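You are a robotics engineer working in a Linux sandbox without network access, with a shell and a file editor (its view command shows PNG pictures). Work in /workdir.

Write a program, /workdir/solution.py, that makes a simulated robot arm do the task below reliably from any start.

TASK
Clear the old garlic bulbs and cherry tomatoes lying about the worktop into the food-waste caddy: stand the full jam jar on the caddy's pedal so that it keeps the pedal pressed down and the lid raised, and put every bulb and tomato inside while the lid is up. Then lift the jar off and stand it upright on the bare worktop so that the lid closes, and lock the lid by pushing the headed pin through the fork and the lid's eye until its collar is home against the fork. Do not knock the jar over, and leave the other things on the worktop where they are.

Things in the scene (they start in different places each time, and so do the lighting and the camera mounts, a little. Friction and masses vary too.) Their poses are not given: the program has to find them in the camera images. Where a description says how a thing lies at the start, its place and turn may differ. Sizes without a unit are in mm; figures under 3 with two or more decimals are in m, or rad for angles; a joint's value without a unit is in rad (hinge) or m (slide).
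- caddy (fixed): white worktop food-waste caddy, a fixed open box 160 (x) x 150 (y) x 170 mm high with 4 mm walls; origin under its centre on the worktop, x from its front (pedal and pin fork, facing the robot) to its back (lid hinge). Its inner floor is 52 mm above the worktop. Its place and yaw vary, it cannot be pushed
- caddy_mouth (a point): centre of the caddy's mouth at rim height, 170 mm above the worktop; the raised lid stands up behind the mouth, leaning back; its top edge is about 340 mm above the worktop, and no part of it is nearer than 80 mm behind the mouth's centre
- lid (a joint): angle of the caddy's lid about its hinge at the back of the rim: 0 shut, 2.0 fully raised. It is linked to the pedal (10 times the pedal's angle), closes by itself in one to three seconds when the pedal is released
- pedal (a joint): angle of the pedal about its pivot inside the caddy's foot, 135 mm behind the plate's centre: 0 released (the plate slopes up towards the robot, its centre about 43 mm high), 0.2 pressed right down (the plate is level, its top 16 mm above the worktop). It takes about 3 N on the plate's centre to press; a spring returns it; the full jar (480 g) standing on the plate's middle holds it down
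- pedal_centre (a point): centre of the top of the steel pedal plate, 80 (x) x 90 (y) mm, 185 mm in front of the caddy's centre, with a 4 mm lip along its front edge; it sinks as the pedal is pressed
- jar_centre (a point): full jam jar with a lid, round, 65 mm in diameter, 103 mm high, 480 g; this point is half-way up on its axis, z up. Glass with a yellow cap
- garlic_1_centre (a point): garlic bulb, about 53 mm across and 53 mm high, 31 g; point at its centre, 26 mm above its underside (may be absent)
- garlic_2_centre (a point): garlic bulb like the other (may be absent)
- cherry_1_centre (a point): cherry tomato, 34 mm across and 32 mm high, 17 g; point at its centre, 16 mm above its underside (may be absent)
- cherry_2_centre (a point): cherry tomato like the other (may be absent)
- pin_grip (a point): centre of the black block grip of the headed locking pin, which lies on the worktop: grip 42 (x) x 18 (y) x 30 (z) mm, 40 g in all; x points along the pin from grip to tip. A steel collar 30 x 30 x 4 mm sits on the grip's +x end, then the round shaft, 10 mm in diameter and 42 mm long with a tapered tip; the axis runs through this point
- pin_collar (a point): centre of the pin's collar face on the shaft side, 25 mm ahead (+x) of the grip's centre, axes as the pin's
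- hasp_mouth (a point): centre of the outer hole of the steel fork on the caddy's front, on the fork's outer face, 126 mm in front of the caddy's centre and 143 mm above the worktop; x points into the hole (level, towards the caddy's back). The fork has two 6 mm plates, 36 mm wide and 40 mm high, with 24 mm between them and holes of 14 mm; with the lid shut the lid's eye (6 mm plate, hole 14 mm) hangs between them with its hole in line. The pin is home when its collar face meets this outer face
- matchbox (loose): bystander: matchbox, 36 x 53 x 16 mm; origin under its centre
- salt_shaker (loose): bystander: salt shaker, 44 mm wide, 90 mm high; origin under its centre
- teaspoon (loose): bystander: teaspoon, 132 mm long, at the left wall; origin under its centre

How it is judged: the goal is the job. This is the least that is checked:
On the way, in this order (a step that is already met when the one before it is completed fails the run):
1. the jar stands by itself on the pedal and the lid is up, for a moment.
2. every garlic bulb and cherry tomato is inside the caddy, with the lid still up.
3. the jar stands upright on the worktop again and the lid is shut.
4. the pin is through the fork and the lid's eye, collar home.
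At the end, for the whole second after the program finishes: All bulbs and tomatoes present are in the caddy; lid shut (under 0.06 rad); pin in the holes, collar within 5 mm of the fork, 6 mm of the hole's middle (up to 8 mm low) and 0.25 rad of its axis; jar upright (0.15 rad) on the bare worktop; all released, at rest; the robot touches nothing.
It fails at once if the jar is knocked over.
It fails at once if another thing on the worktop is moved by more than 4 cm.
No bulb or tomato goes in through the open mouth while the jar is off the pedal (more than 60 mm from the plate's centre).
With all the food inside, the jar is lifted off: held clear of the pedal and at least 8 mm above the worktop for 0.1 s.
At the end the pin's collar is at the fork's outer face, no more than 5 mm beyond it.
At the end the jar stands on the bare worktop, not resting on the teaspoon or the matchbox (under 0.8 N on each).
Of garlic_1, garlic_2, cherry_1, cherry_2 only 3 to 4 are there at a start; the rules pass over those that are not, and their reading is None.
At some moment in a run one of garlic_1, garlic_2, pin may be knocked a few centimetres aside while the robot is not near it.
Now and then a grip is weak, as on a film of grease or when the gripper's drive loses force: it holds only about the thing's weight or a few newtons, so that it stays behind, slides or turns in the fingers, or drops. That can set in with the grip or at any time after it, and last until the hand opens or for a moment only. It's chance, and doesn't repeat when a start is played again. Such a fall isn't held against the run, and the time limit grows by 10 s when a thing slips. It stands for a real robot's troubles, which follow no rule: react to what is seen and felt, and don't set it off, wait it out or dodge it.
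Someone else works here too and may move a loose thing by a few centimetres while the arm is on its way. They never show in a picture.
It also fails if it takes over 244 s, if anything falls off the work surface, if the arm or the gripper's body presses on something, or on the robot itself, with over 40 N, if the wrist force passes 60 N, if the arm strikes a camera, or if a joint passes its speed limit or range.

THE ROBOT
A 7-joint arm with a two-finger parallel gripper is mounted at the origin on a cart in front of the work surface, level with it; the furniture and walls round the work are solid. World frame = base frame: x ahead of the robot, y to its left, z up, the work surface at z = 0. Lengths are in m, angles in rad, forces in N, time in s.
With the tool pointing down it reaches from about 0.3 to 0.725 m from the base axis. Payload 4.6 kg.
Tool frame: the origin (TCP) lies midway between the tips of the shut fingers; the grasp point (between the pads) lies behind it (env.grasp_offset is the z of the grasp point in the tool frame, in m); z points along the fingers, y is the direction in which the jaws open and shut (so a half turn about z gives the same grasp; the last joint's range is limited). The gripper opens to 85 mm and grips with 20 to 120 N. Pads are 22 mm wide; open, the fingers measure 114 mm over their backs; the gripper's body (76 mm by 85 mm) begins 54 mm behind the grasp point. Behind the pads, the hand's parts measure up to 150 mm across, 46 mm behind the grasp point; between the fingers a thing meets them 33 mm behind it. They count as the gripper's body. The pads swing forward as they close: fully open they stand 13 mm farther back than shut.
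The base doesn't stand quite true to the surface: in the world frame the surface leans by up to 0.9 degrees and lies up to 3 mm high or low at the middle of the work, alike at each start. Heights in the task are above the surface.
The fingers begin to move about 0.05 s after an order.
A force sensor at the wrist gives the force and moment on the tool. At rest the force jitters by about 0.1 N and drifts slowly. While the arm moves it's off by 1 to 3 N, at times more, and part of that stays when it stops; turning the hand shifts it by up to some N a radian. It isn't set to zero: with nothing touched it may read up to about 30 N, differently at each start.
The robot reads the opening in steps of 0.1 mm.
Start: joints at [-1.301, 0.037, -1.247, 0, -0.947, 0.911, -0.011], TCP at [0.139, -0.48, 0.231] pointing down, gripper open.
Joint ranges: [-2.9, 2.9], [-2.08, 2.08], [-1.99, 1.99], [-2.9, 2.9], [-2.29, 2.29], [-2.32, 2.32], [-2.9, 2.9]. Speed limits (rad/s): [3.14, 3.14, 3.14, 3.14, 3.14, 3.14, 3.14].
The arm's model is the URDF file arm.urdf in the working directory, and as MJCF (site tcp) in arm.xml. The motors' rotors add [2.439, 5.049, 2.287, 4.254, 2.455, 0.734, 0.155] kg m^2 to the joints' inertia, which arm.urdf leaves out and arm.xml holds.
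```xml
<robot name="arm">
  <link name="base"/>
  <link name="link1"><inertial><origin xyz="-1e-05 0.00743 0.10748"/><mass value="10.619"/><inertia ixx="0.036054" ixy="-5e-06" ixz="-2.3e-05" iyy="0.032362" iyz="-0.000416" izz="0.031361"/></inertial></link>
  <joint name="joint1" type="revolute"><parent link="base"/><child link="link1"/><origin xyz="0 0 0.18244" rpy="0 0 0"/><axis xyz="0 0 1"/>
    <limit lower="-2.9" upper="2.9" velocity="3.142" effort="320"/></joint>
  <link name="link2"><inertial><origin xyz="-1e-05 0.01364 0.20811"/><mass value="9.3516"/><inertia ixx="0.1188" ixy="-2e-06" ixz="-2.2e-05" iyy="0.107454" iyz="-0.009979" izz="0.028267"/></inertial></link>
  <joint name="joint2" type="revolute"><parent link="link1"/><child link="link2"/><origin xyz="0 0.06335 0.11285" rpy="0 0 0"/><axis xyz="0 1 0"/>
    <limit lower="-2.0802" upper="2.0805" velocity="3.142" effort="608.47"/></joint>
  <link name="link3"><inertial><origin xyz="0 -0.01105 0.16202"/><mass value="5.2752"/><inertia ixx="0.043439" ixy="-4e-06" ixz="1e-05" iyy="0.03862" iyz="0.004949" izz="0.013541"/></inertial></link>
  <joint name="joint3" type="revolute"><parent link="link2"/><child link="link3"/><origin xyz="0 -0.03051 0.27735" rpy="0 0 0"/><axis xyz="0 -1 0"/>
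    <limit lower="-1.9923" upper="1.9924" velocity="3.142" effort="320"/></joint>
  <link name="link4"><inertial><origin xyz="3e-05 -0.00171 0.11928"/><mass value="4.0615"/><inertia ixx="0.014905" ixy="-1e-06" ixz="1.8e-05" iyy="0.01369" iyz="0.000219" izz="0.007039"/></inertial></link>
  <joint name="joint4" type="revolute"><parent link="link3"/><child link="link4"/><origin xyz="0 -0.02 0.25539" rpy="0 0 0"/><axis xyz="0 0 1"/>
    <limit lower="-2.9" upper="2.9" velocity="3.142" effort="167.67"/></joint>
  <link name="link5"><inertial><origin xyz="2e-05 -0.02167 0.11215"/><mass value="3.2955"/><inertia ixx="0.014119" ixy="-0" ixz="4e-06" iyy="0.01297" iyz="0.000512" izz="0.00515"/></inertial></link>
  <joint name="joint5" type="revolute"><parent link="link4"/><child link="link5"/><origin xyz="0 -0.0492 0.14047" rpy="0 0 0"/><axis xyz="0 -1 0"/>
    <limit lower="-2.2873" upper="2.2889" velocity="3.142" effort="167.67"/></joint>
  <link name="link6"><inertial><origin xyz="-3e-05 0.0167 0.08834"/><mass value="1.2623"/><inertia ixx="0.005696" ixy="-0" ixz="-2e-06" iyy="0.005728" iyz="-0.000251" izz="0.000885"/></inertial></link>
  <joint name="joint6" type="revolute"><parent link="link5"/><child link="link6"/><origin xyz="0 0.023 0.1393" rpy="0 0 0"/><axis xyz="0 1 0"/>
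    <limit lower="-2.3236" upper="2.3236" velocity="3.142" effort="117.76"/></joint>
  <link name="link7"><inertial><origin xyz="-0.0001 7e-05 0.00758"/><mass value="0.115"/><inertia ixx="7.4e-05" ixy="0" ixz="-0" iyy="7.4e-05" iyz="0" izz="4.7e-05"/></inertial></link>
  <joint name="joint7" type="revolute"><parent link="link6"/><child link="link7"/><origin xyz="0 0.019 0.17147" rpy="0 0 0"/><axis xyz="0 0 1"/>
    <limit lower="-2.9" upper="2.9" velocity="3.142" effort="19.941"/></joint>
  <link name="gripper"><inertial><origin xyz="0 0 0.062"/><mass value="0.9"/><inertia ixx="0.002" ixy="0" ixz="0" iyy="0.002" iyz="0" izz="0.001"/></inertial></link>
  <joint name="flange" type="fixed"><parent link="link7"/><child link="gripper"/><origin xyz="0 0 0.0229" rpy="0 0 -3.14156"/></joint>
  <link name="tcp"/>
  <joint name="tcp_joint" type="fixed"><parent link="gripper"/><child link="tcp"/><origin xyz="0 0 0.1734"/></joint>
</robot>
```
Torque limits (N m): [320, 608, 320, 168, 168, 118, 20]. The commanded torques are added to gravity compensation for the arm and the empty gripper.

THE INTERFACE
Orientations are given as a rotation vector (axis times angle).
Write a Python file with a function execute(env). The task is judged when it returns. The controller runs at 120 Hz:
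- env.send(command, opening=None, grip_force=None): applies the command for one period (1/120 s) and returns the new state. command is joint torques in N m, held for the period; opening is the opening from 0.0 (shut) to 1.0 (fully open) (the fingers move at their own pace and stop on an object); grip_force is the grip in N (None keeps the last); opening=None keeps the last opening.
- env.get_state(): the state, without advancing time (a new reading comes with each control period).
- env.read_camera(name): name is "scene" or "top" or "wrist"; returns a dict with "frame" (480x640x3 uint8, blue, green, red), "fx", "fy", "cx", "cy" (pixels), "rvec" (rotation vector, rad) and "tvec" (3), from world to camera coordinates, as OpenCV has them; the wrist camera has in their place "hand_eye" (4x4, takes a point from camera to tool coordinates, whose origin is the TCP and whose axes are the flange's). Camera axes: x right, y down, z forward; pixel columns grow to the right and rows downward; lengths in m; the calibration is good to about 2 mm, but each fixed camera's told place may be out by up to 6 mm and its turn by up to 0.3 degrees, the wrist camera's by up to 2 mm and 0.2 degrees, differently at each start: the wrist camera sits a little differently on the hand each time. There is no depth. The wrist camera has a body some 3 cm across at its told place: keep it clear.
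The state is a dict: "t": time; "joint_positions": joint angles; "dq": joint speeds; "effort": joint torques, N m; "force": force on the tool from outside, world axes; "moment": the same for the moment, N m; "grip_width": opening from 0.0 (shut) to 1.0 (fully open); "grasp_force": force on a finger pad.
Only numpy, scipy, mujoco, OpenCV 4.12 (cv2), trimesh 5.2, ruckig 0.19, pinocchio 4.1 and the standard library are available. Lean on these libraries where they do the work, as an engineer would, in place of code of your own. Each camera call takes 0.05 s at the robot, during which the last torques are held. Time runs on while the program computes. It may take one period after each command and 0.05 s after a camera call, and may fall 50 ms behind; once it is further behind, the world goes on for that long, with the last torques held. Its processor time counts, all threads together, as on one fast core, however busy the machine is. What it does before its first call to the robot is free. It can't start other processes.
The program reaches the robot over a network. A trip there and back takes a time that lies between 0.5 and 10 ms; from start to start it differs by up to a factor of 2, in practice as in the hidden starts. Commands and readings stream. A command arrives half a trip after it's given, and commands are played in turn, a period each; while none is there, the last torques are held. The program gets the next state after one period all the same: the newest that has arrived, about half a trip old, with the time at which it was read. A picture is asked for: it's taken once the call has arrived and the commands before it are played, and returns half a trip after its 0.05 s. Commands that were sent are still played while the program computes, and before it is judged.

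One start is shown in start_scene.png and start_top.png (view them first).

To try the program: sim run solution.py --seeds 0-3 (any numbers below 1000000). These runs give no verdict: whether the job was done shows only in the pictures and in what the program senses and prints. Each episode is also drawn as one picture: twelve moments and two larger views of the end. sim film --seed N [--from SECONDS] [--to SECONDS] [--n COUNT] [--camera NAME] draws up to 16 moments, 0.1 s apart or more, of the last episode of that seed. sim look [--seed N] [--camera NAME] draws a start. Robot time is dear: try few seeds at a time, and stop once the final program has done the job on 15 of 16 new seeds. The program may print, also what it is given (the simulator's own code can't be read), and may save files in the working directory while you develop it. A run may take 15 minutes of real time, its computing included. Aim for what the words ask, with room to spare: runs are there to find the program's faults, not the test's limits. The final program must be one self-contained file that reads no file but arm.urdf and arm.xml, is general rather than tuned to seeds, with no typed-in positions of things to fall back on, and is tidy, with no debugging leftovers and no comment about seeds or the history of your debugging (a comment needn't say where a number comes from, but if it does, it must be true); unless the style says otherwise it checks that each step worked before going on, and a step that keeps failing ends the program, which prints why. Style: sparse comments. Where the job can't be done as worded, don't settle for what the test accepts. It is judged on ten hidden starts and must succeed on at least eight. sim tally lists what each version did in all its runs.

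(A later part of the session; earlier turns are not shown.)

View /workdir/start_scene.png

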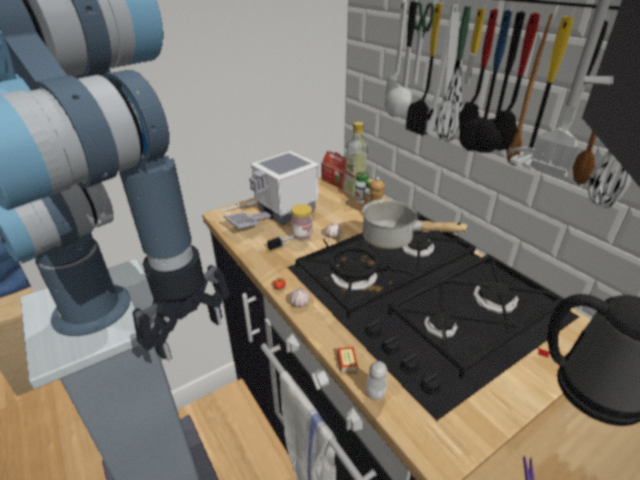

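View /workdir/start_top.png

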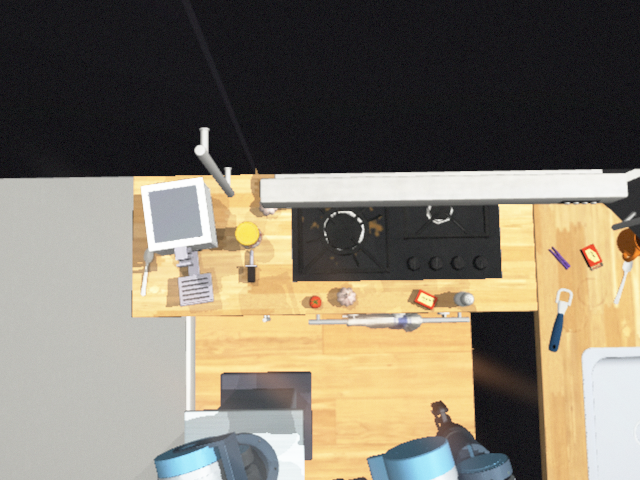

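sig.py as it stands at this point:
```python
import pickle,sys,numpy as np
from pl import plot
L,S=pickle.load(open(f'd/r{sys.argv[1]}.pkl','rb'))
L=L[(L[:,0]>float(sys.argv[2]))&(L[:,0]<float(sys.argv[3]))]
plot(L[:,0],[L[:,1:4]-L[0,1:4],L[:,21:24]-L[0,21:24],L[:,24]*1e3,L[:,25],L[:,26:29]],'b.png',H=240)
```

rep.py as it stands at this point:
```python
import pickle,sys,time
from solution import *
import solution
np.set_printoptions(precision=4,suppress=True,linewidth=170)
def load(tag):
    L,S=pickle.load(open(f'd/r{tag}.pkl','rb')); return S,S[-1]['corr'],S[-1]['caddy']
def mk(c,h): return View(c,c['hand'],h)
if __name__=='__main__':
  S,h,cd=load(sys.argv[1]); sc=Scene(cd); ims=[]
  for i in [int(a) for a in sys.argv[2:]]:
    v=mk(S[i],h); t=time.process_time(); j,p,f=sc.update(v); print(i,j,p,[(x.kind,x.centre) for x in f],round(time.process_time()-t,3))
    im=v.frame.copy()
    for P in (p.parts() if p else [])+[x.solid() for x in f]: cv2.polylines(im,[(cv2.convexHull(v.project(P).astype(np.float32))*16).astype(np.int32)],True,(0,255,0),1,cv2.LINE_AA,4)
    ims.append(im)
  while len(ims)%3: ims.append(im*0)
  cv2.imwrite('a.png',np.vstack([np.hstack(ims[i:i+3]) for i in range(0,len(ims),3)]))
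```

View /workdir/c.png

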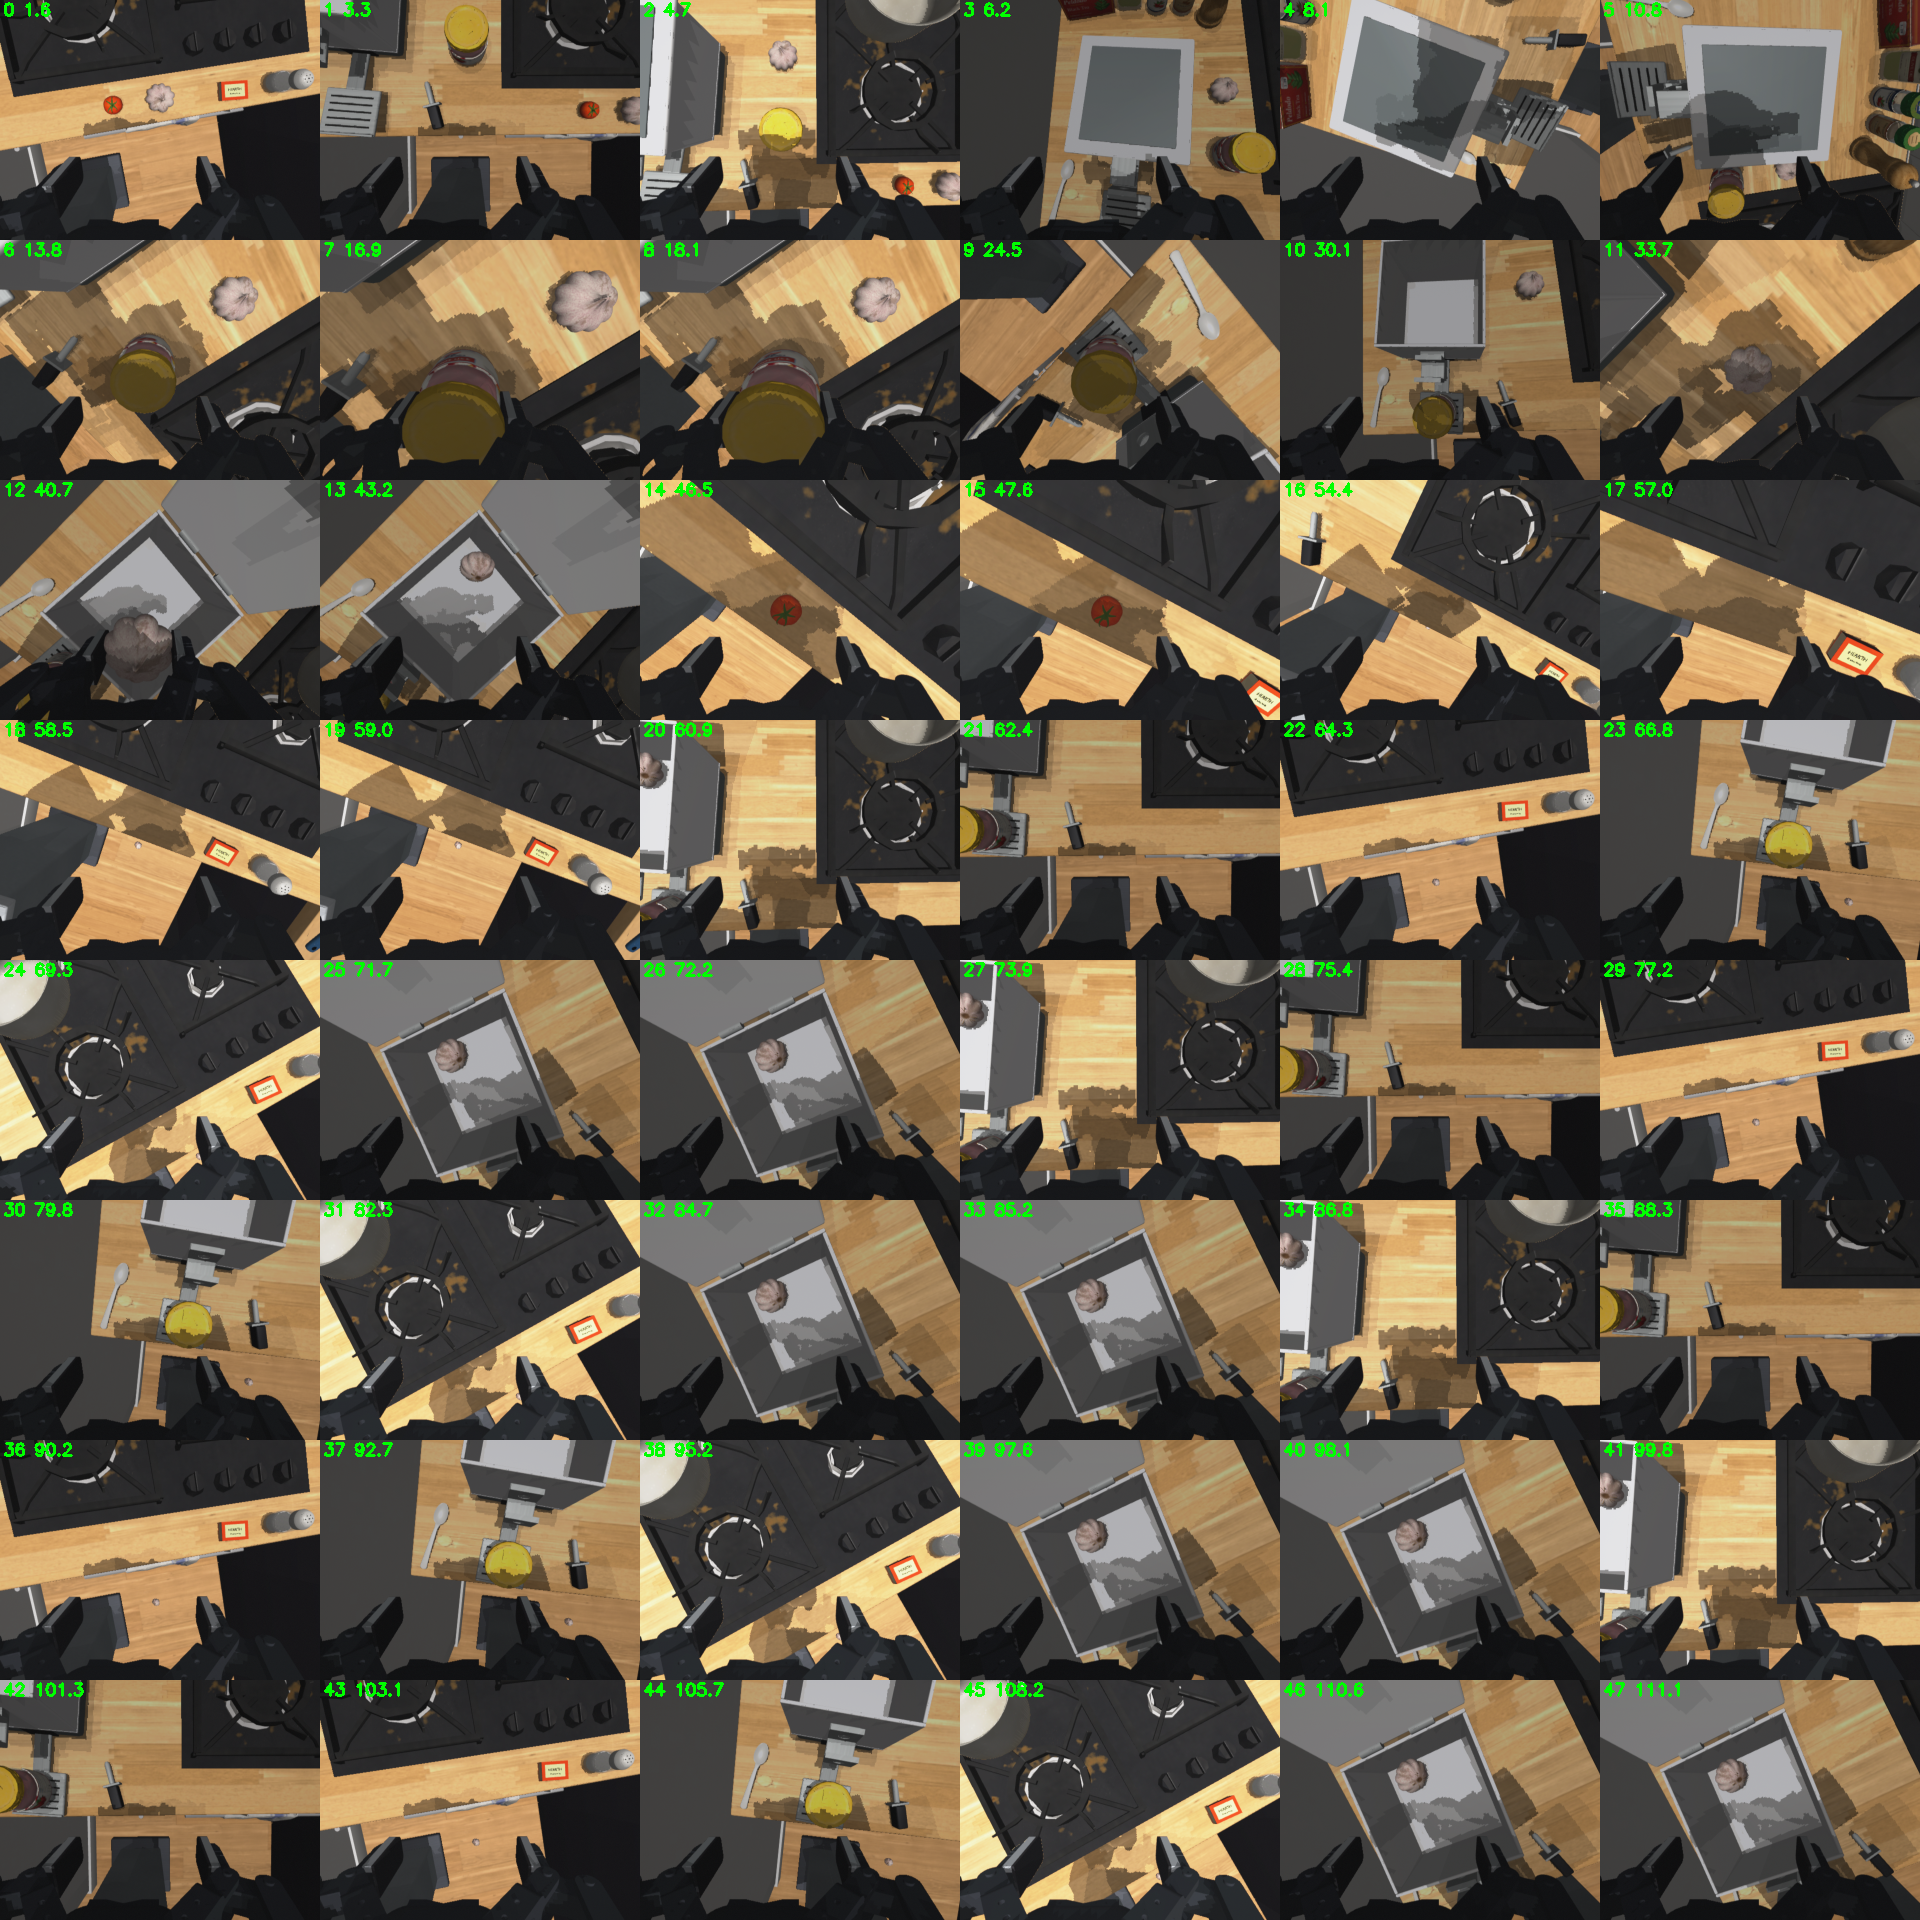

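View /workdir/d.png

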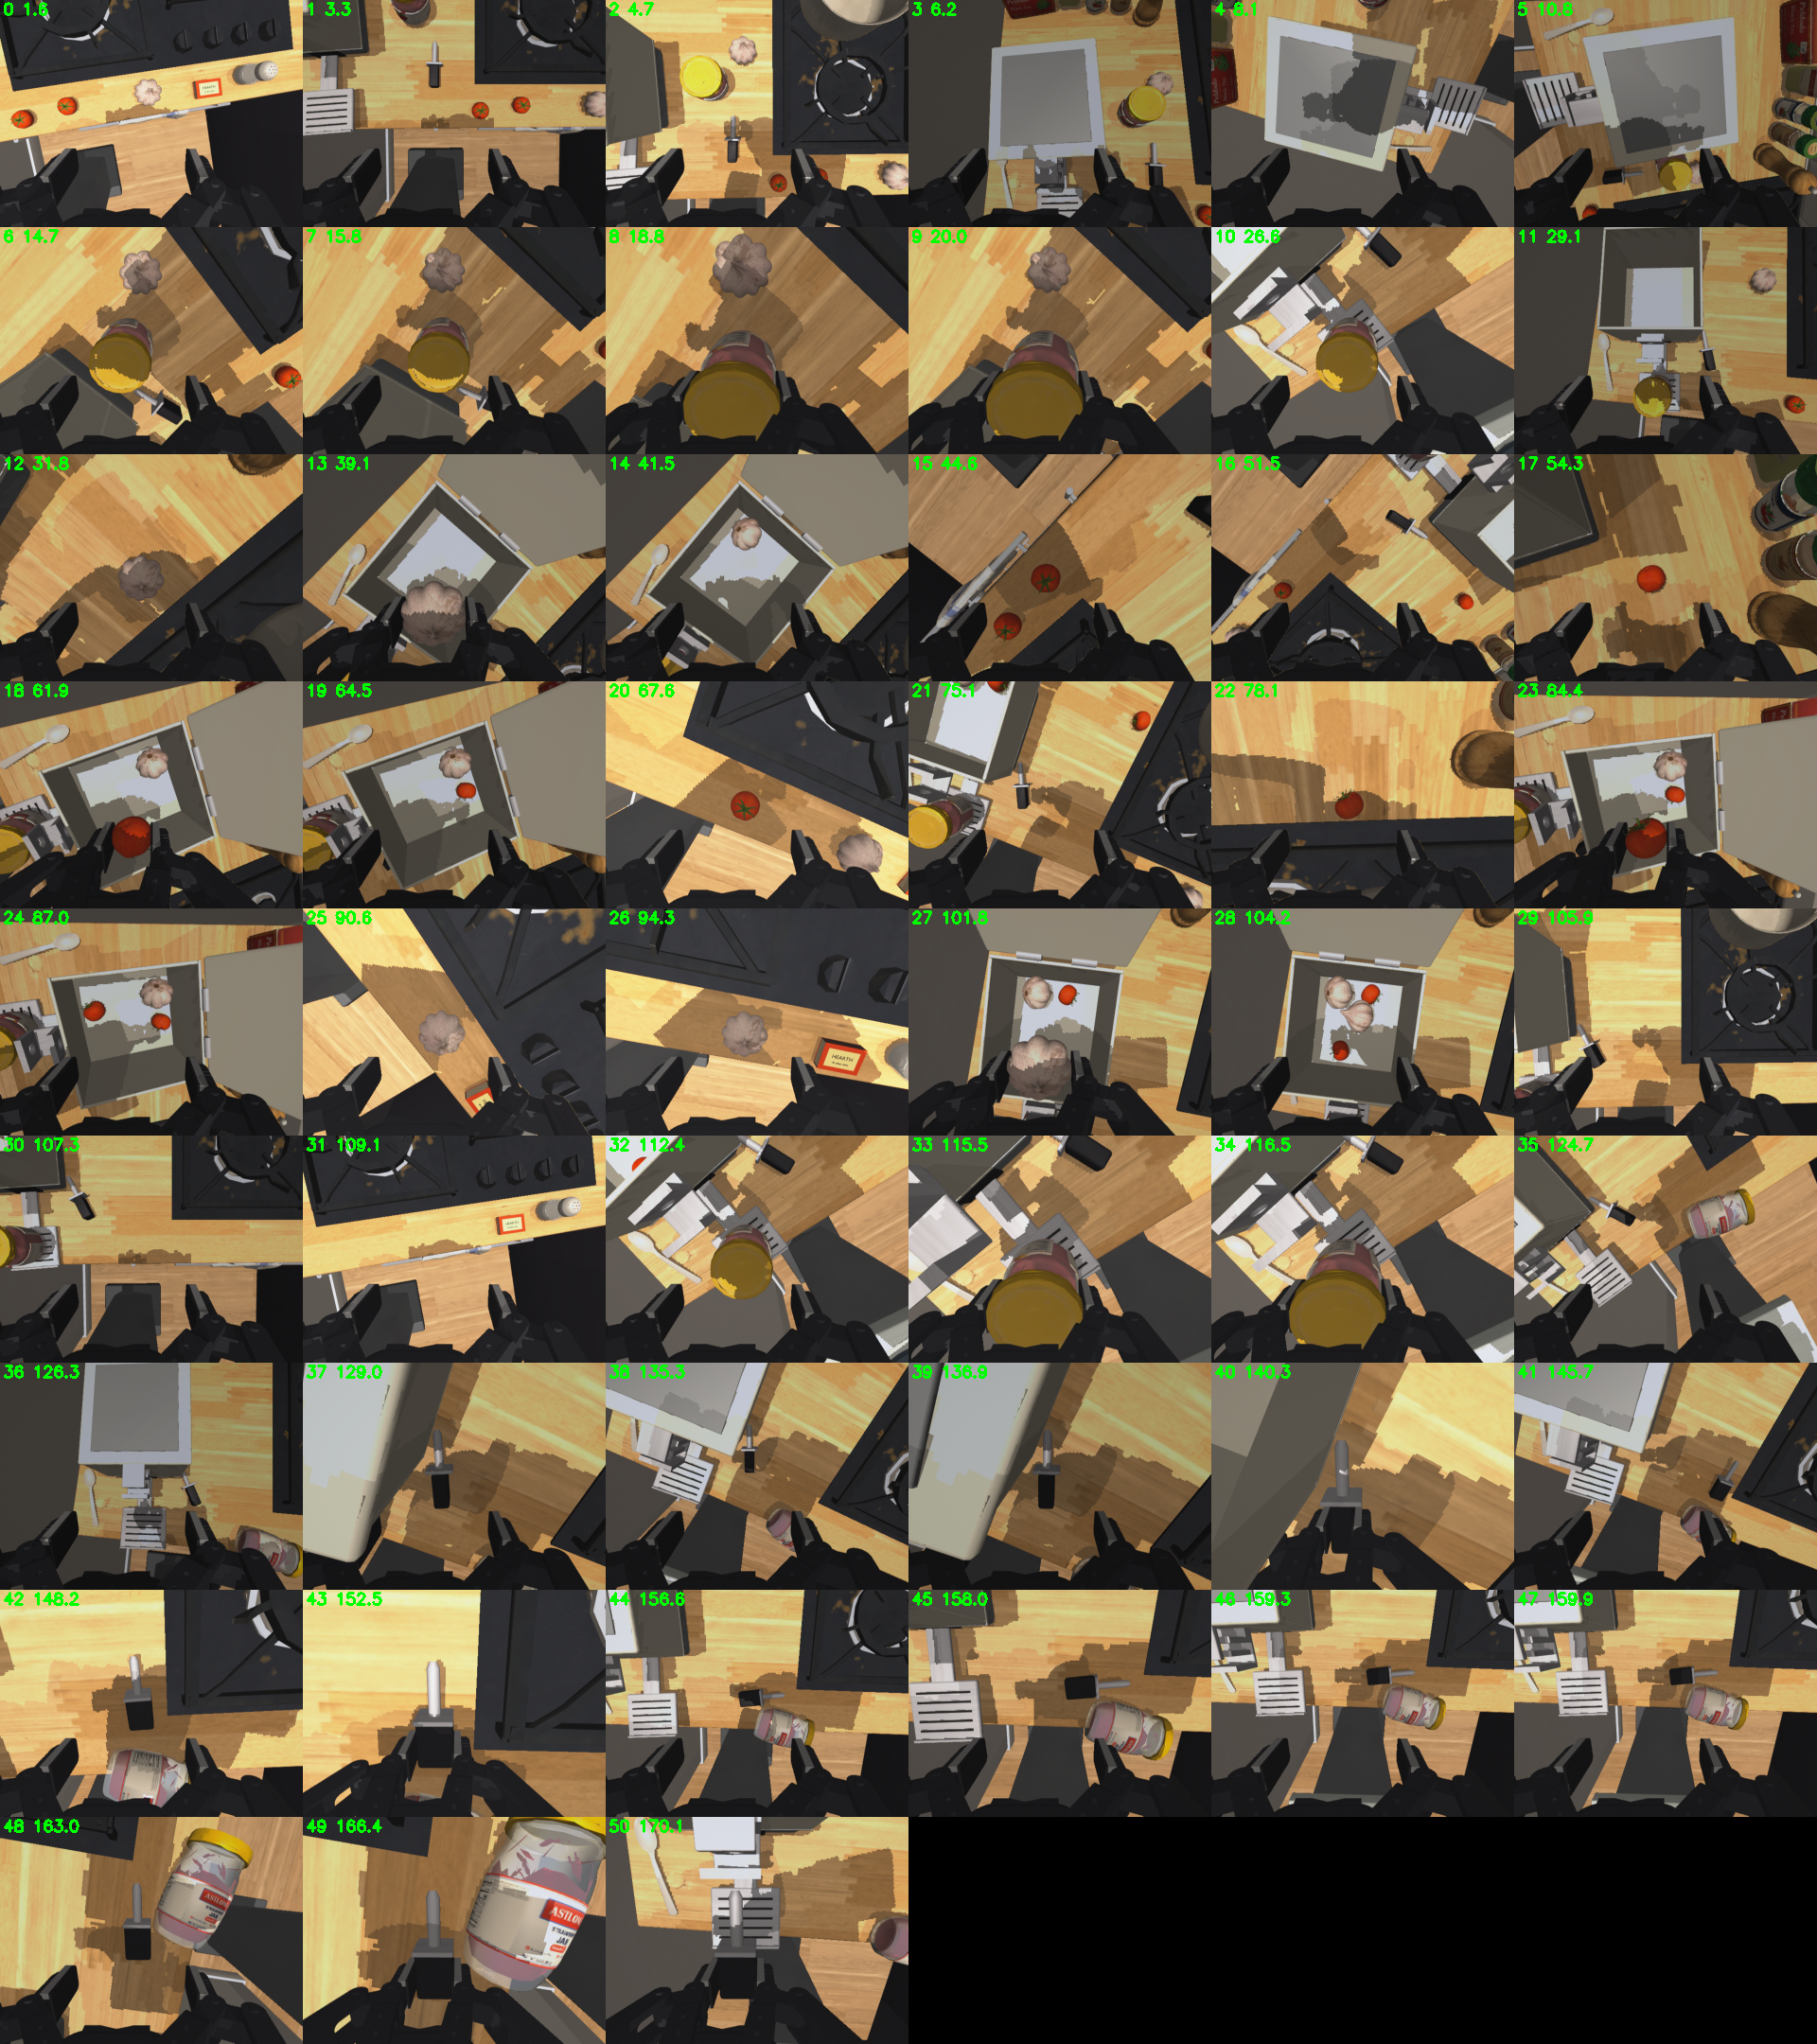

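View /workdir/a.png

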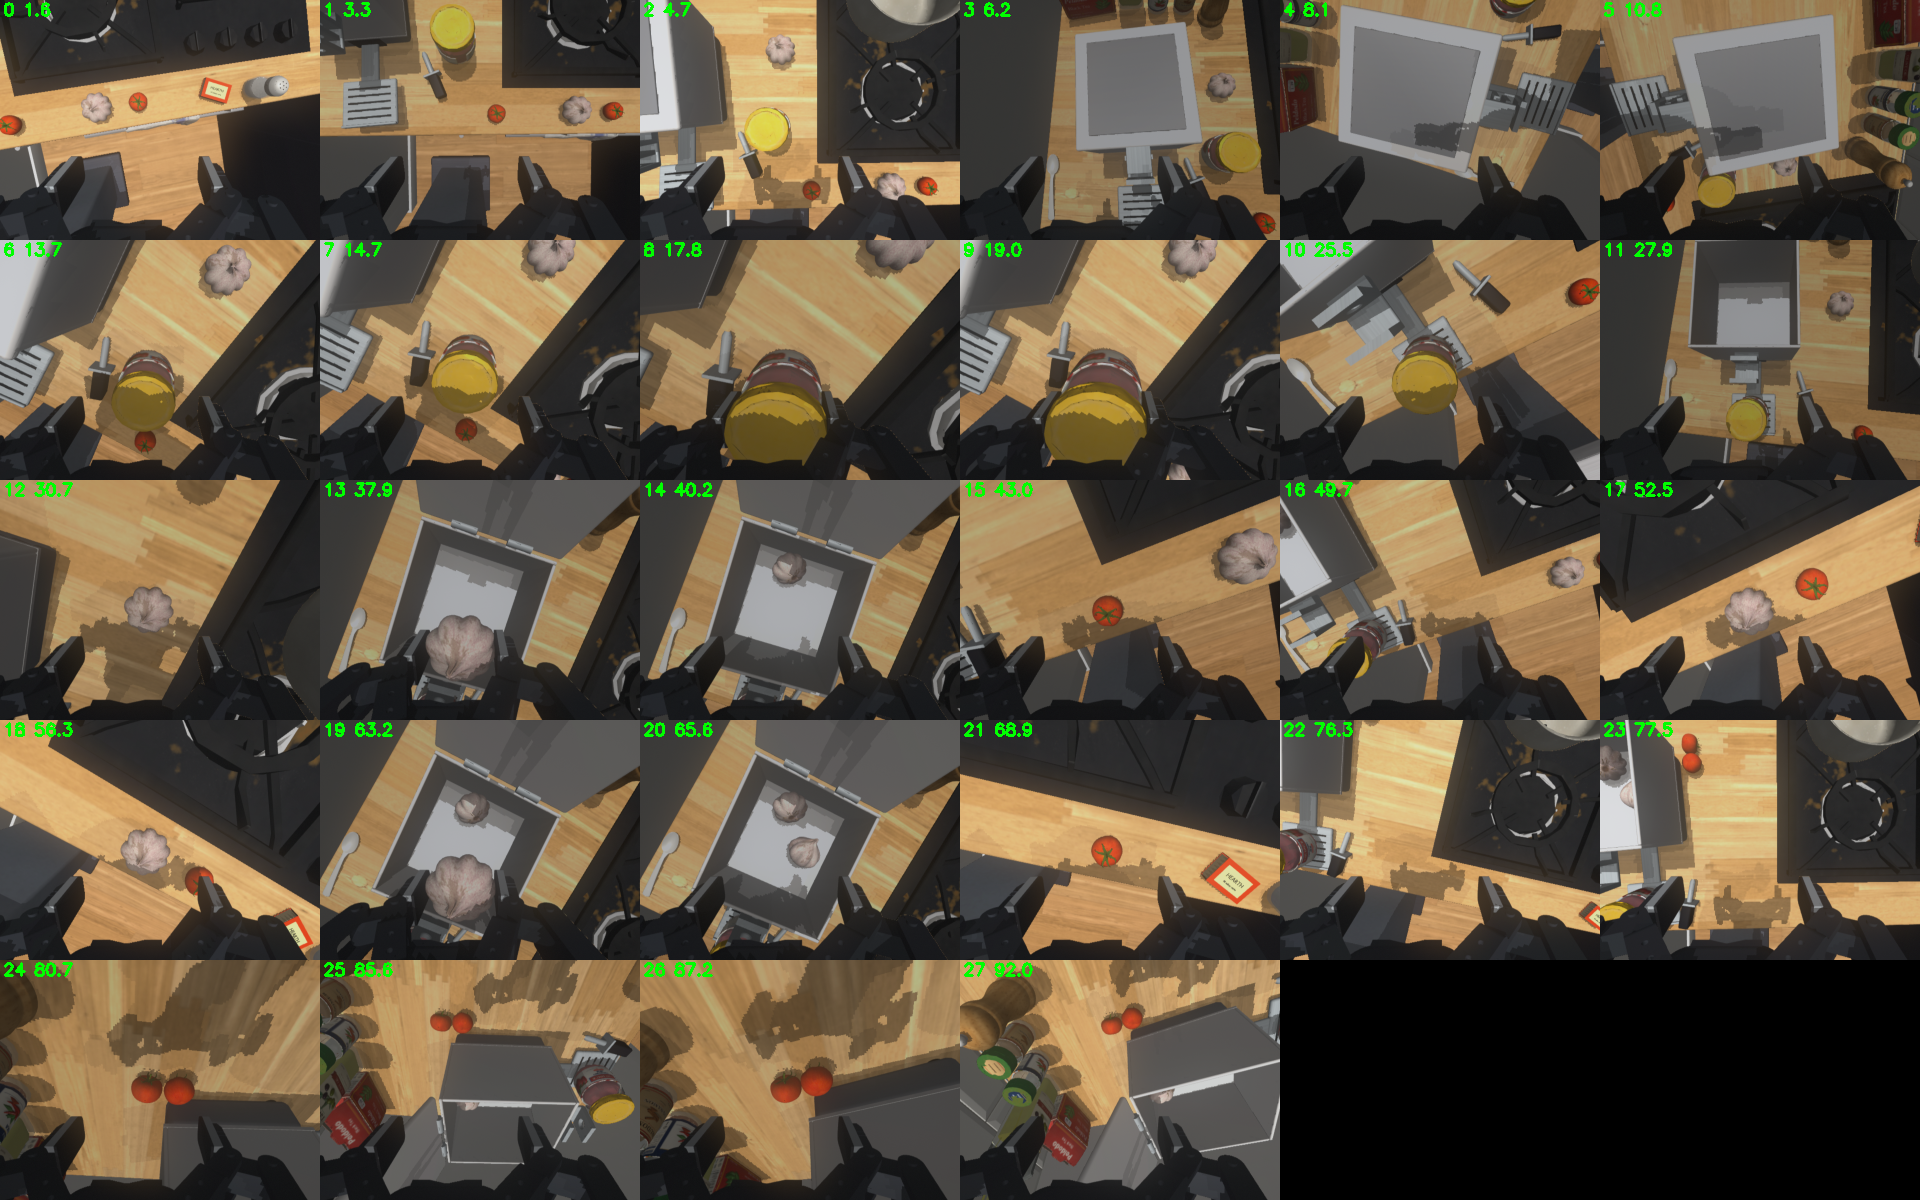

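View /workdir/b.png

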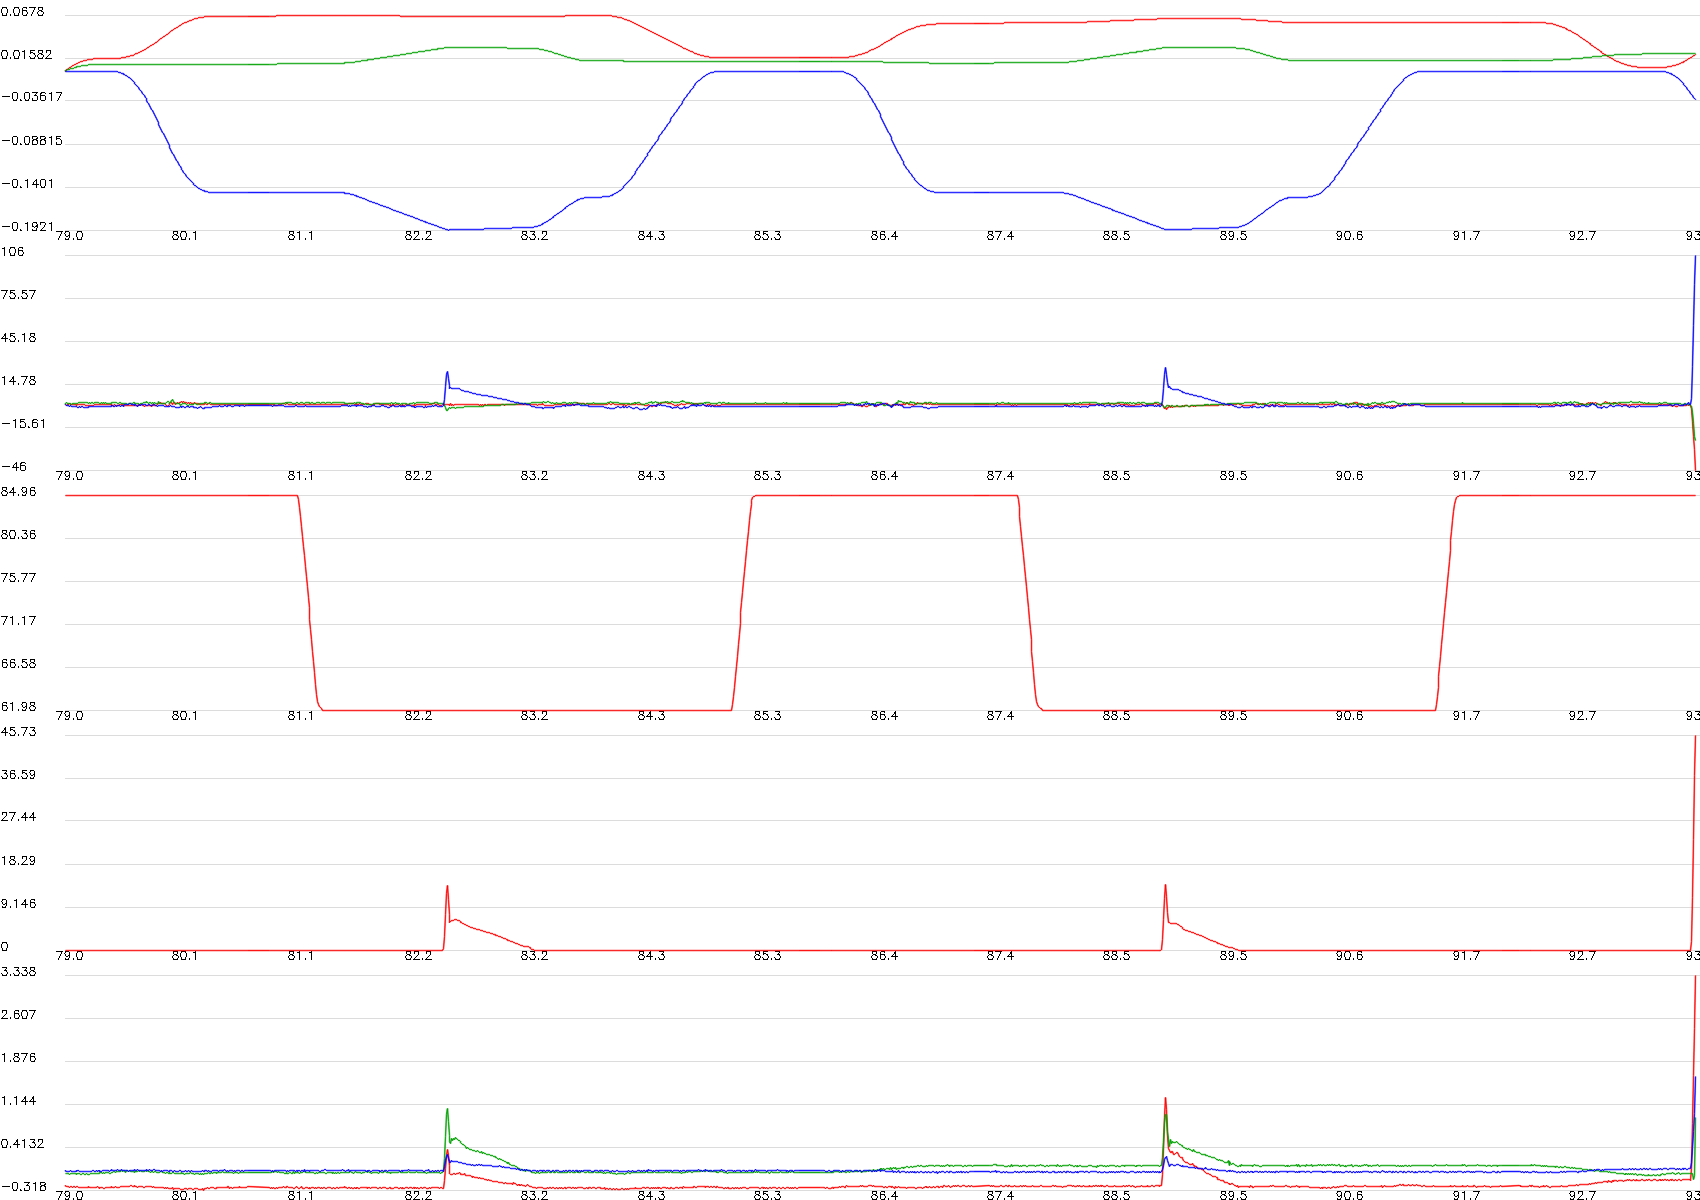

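```bash
cd /workdir; sim film --seed 7 --from 26.8 --to 31.2 --n 12 --camera scene; sim film --seed 7 --from 52.6 --to 56 --n 12 --camera top; python sig.py 17355 116 124; sed -i 's/sc=Scene(cd); ims/sc=Scene(cd); sc.lid=LID_RAISED; ims/' rep.py; python rep.py 16875 23 24 26; ls -t pics | head -2
```

View /workdir/b.png

```text
picture: /workdir/pics/part_0_7.png
picture: /workdir/pics/part_1_7.png
23 None Pin(frame=array([ 0.438 ,  0.0351, -0.2188]), on_side=False) [('tomato', array([0.7501, 0.0257, 0.016 ]))] 0.059
24 None None [('tomato', array([0.7516, 0.0271, 0.016 ]))] 0.024
26 None None [('tomato', array([0.7515, 0.0271, 0.016 ]))] 0.022
part_1_7.png
part_0_7.png
```

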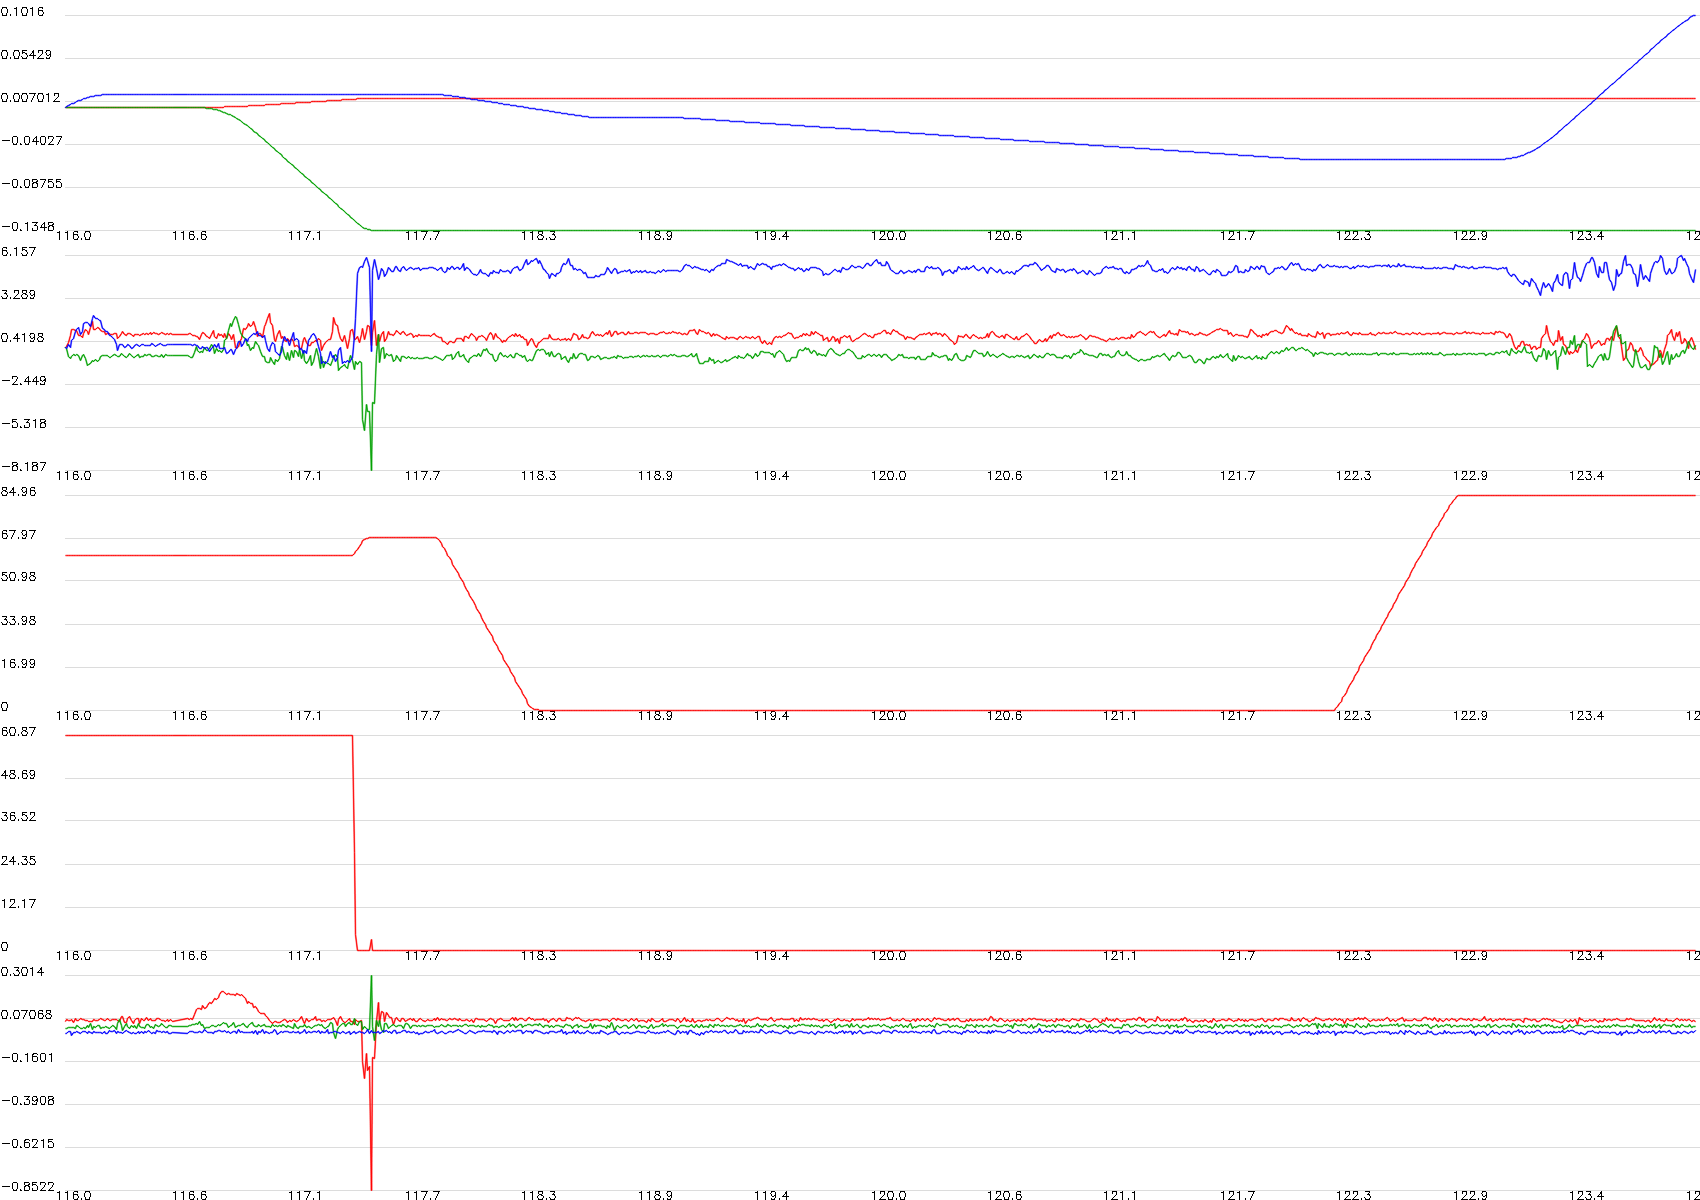

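View /workdir/pics/part_0_7.png

View /workdir/pics/part_1_7.png

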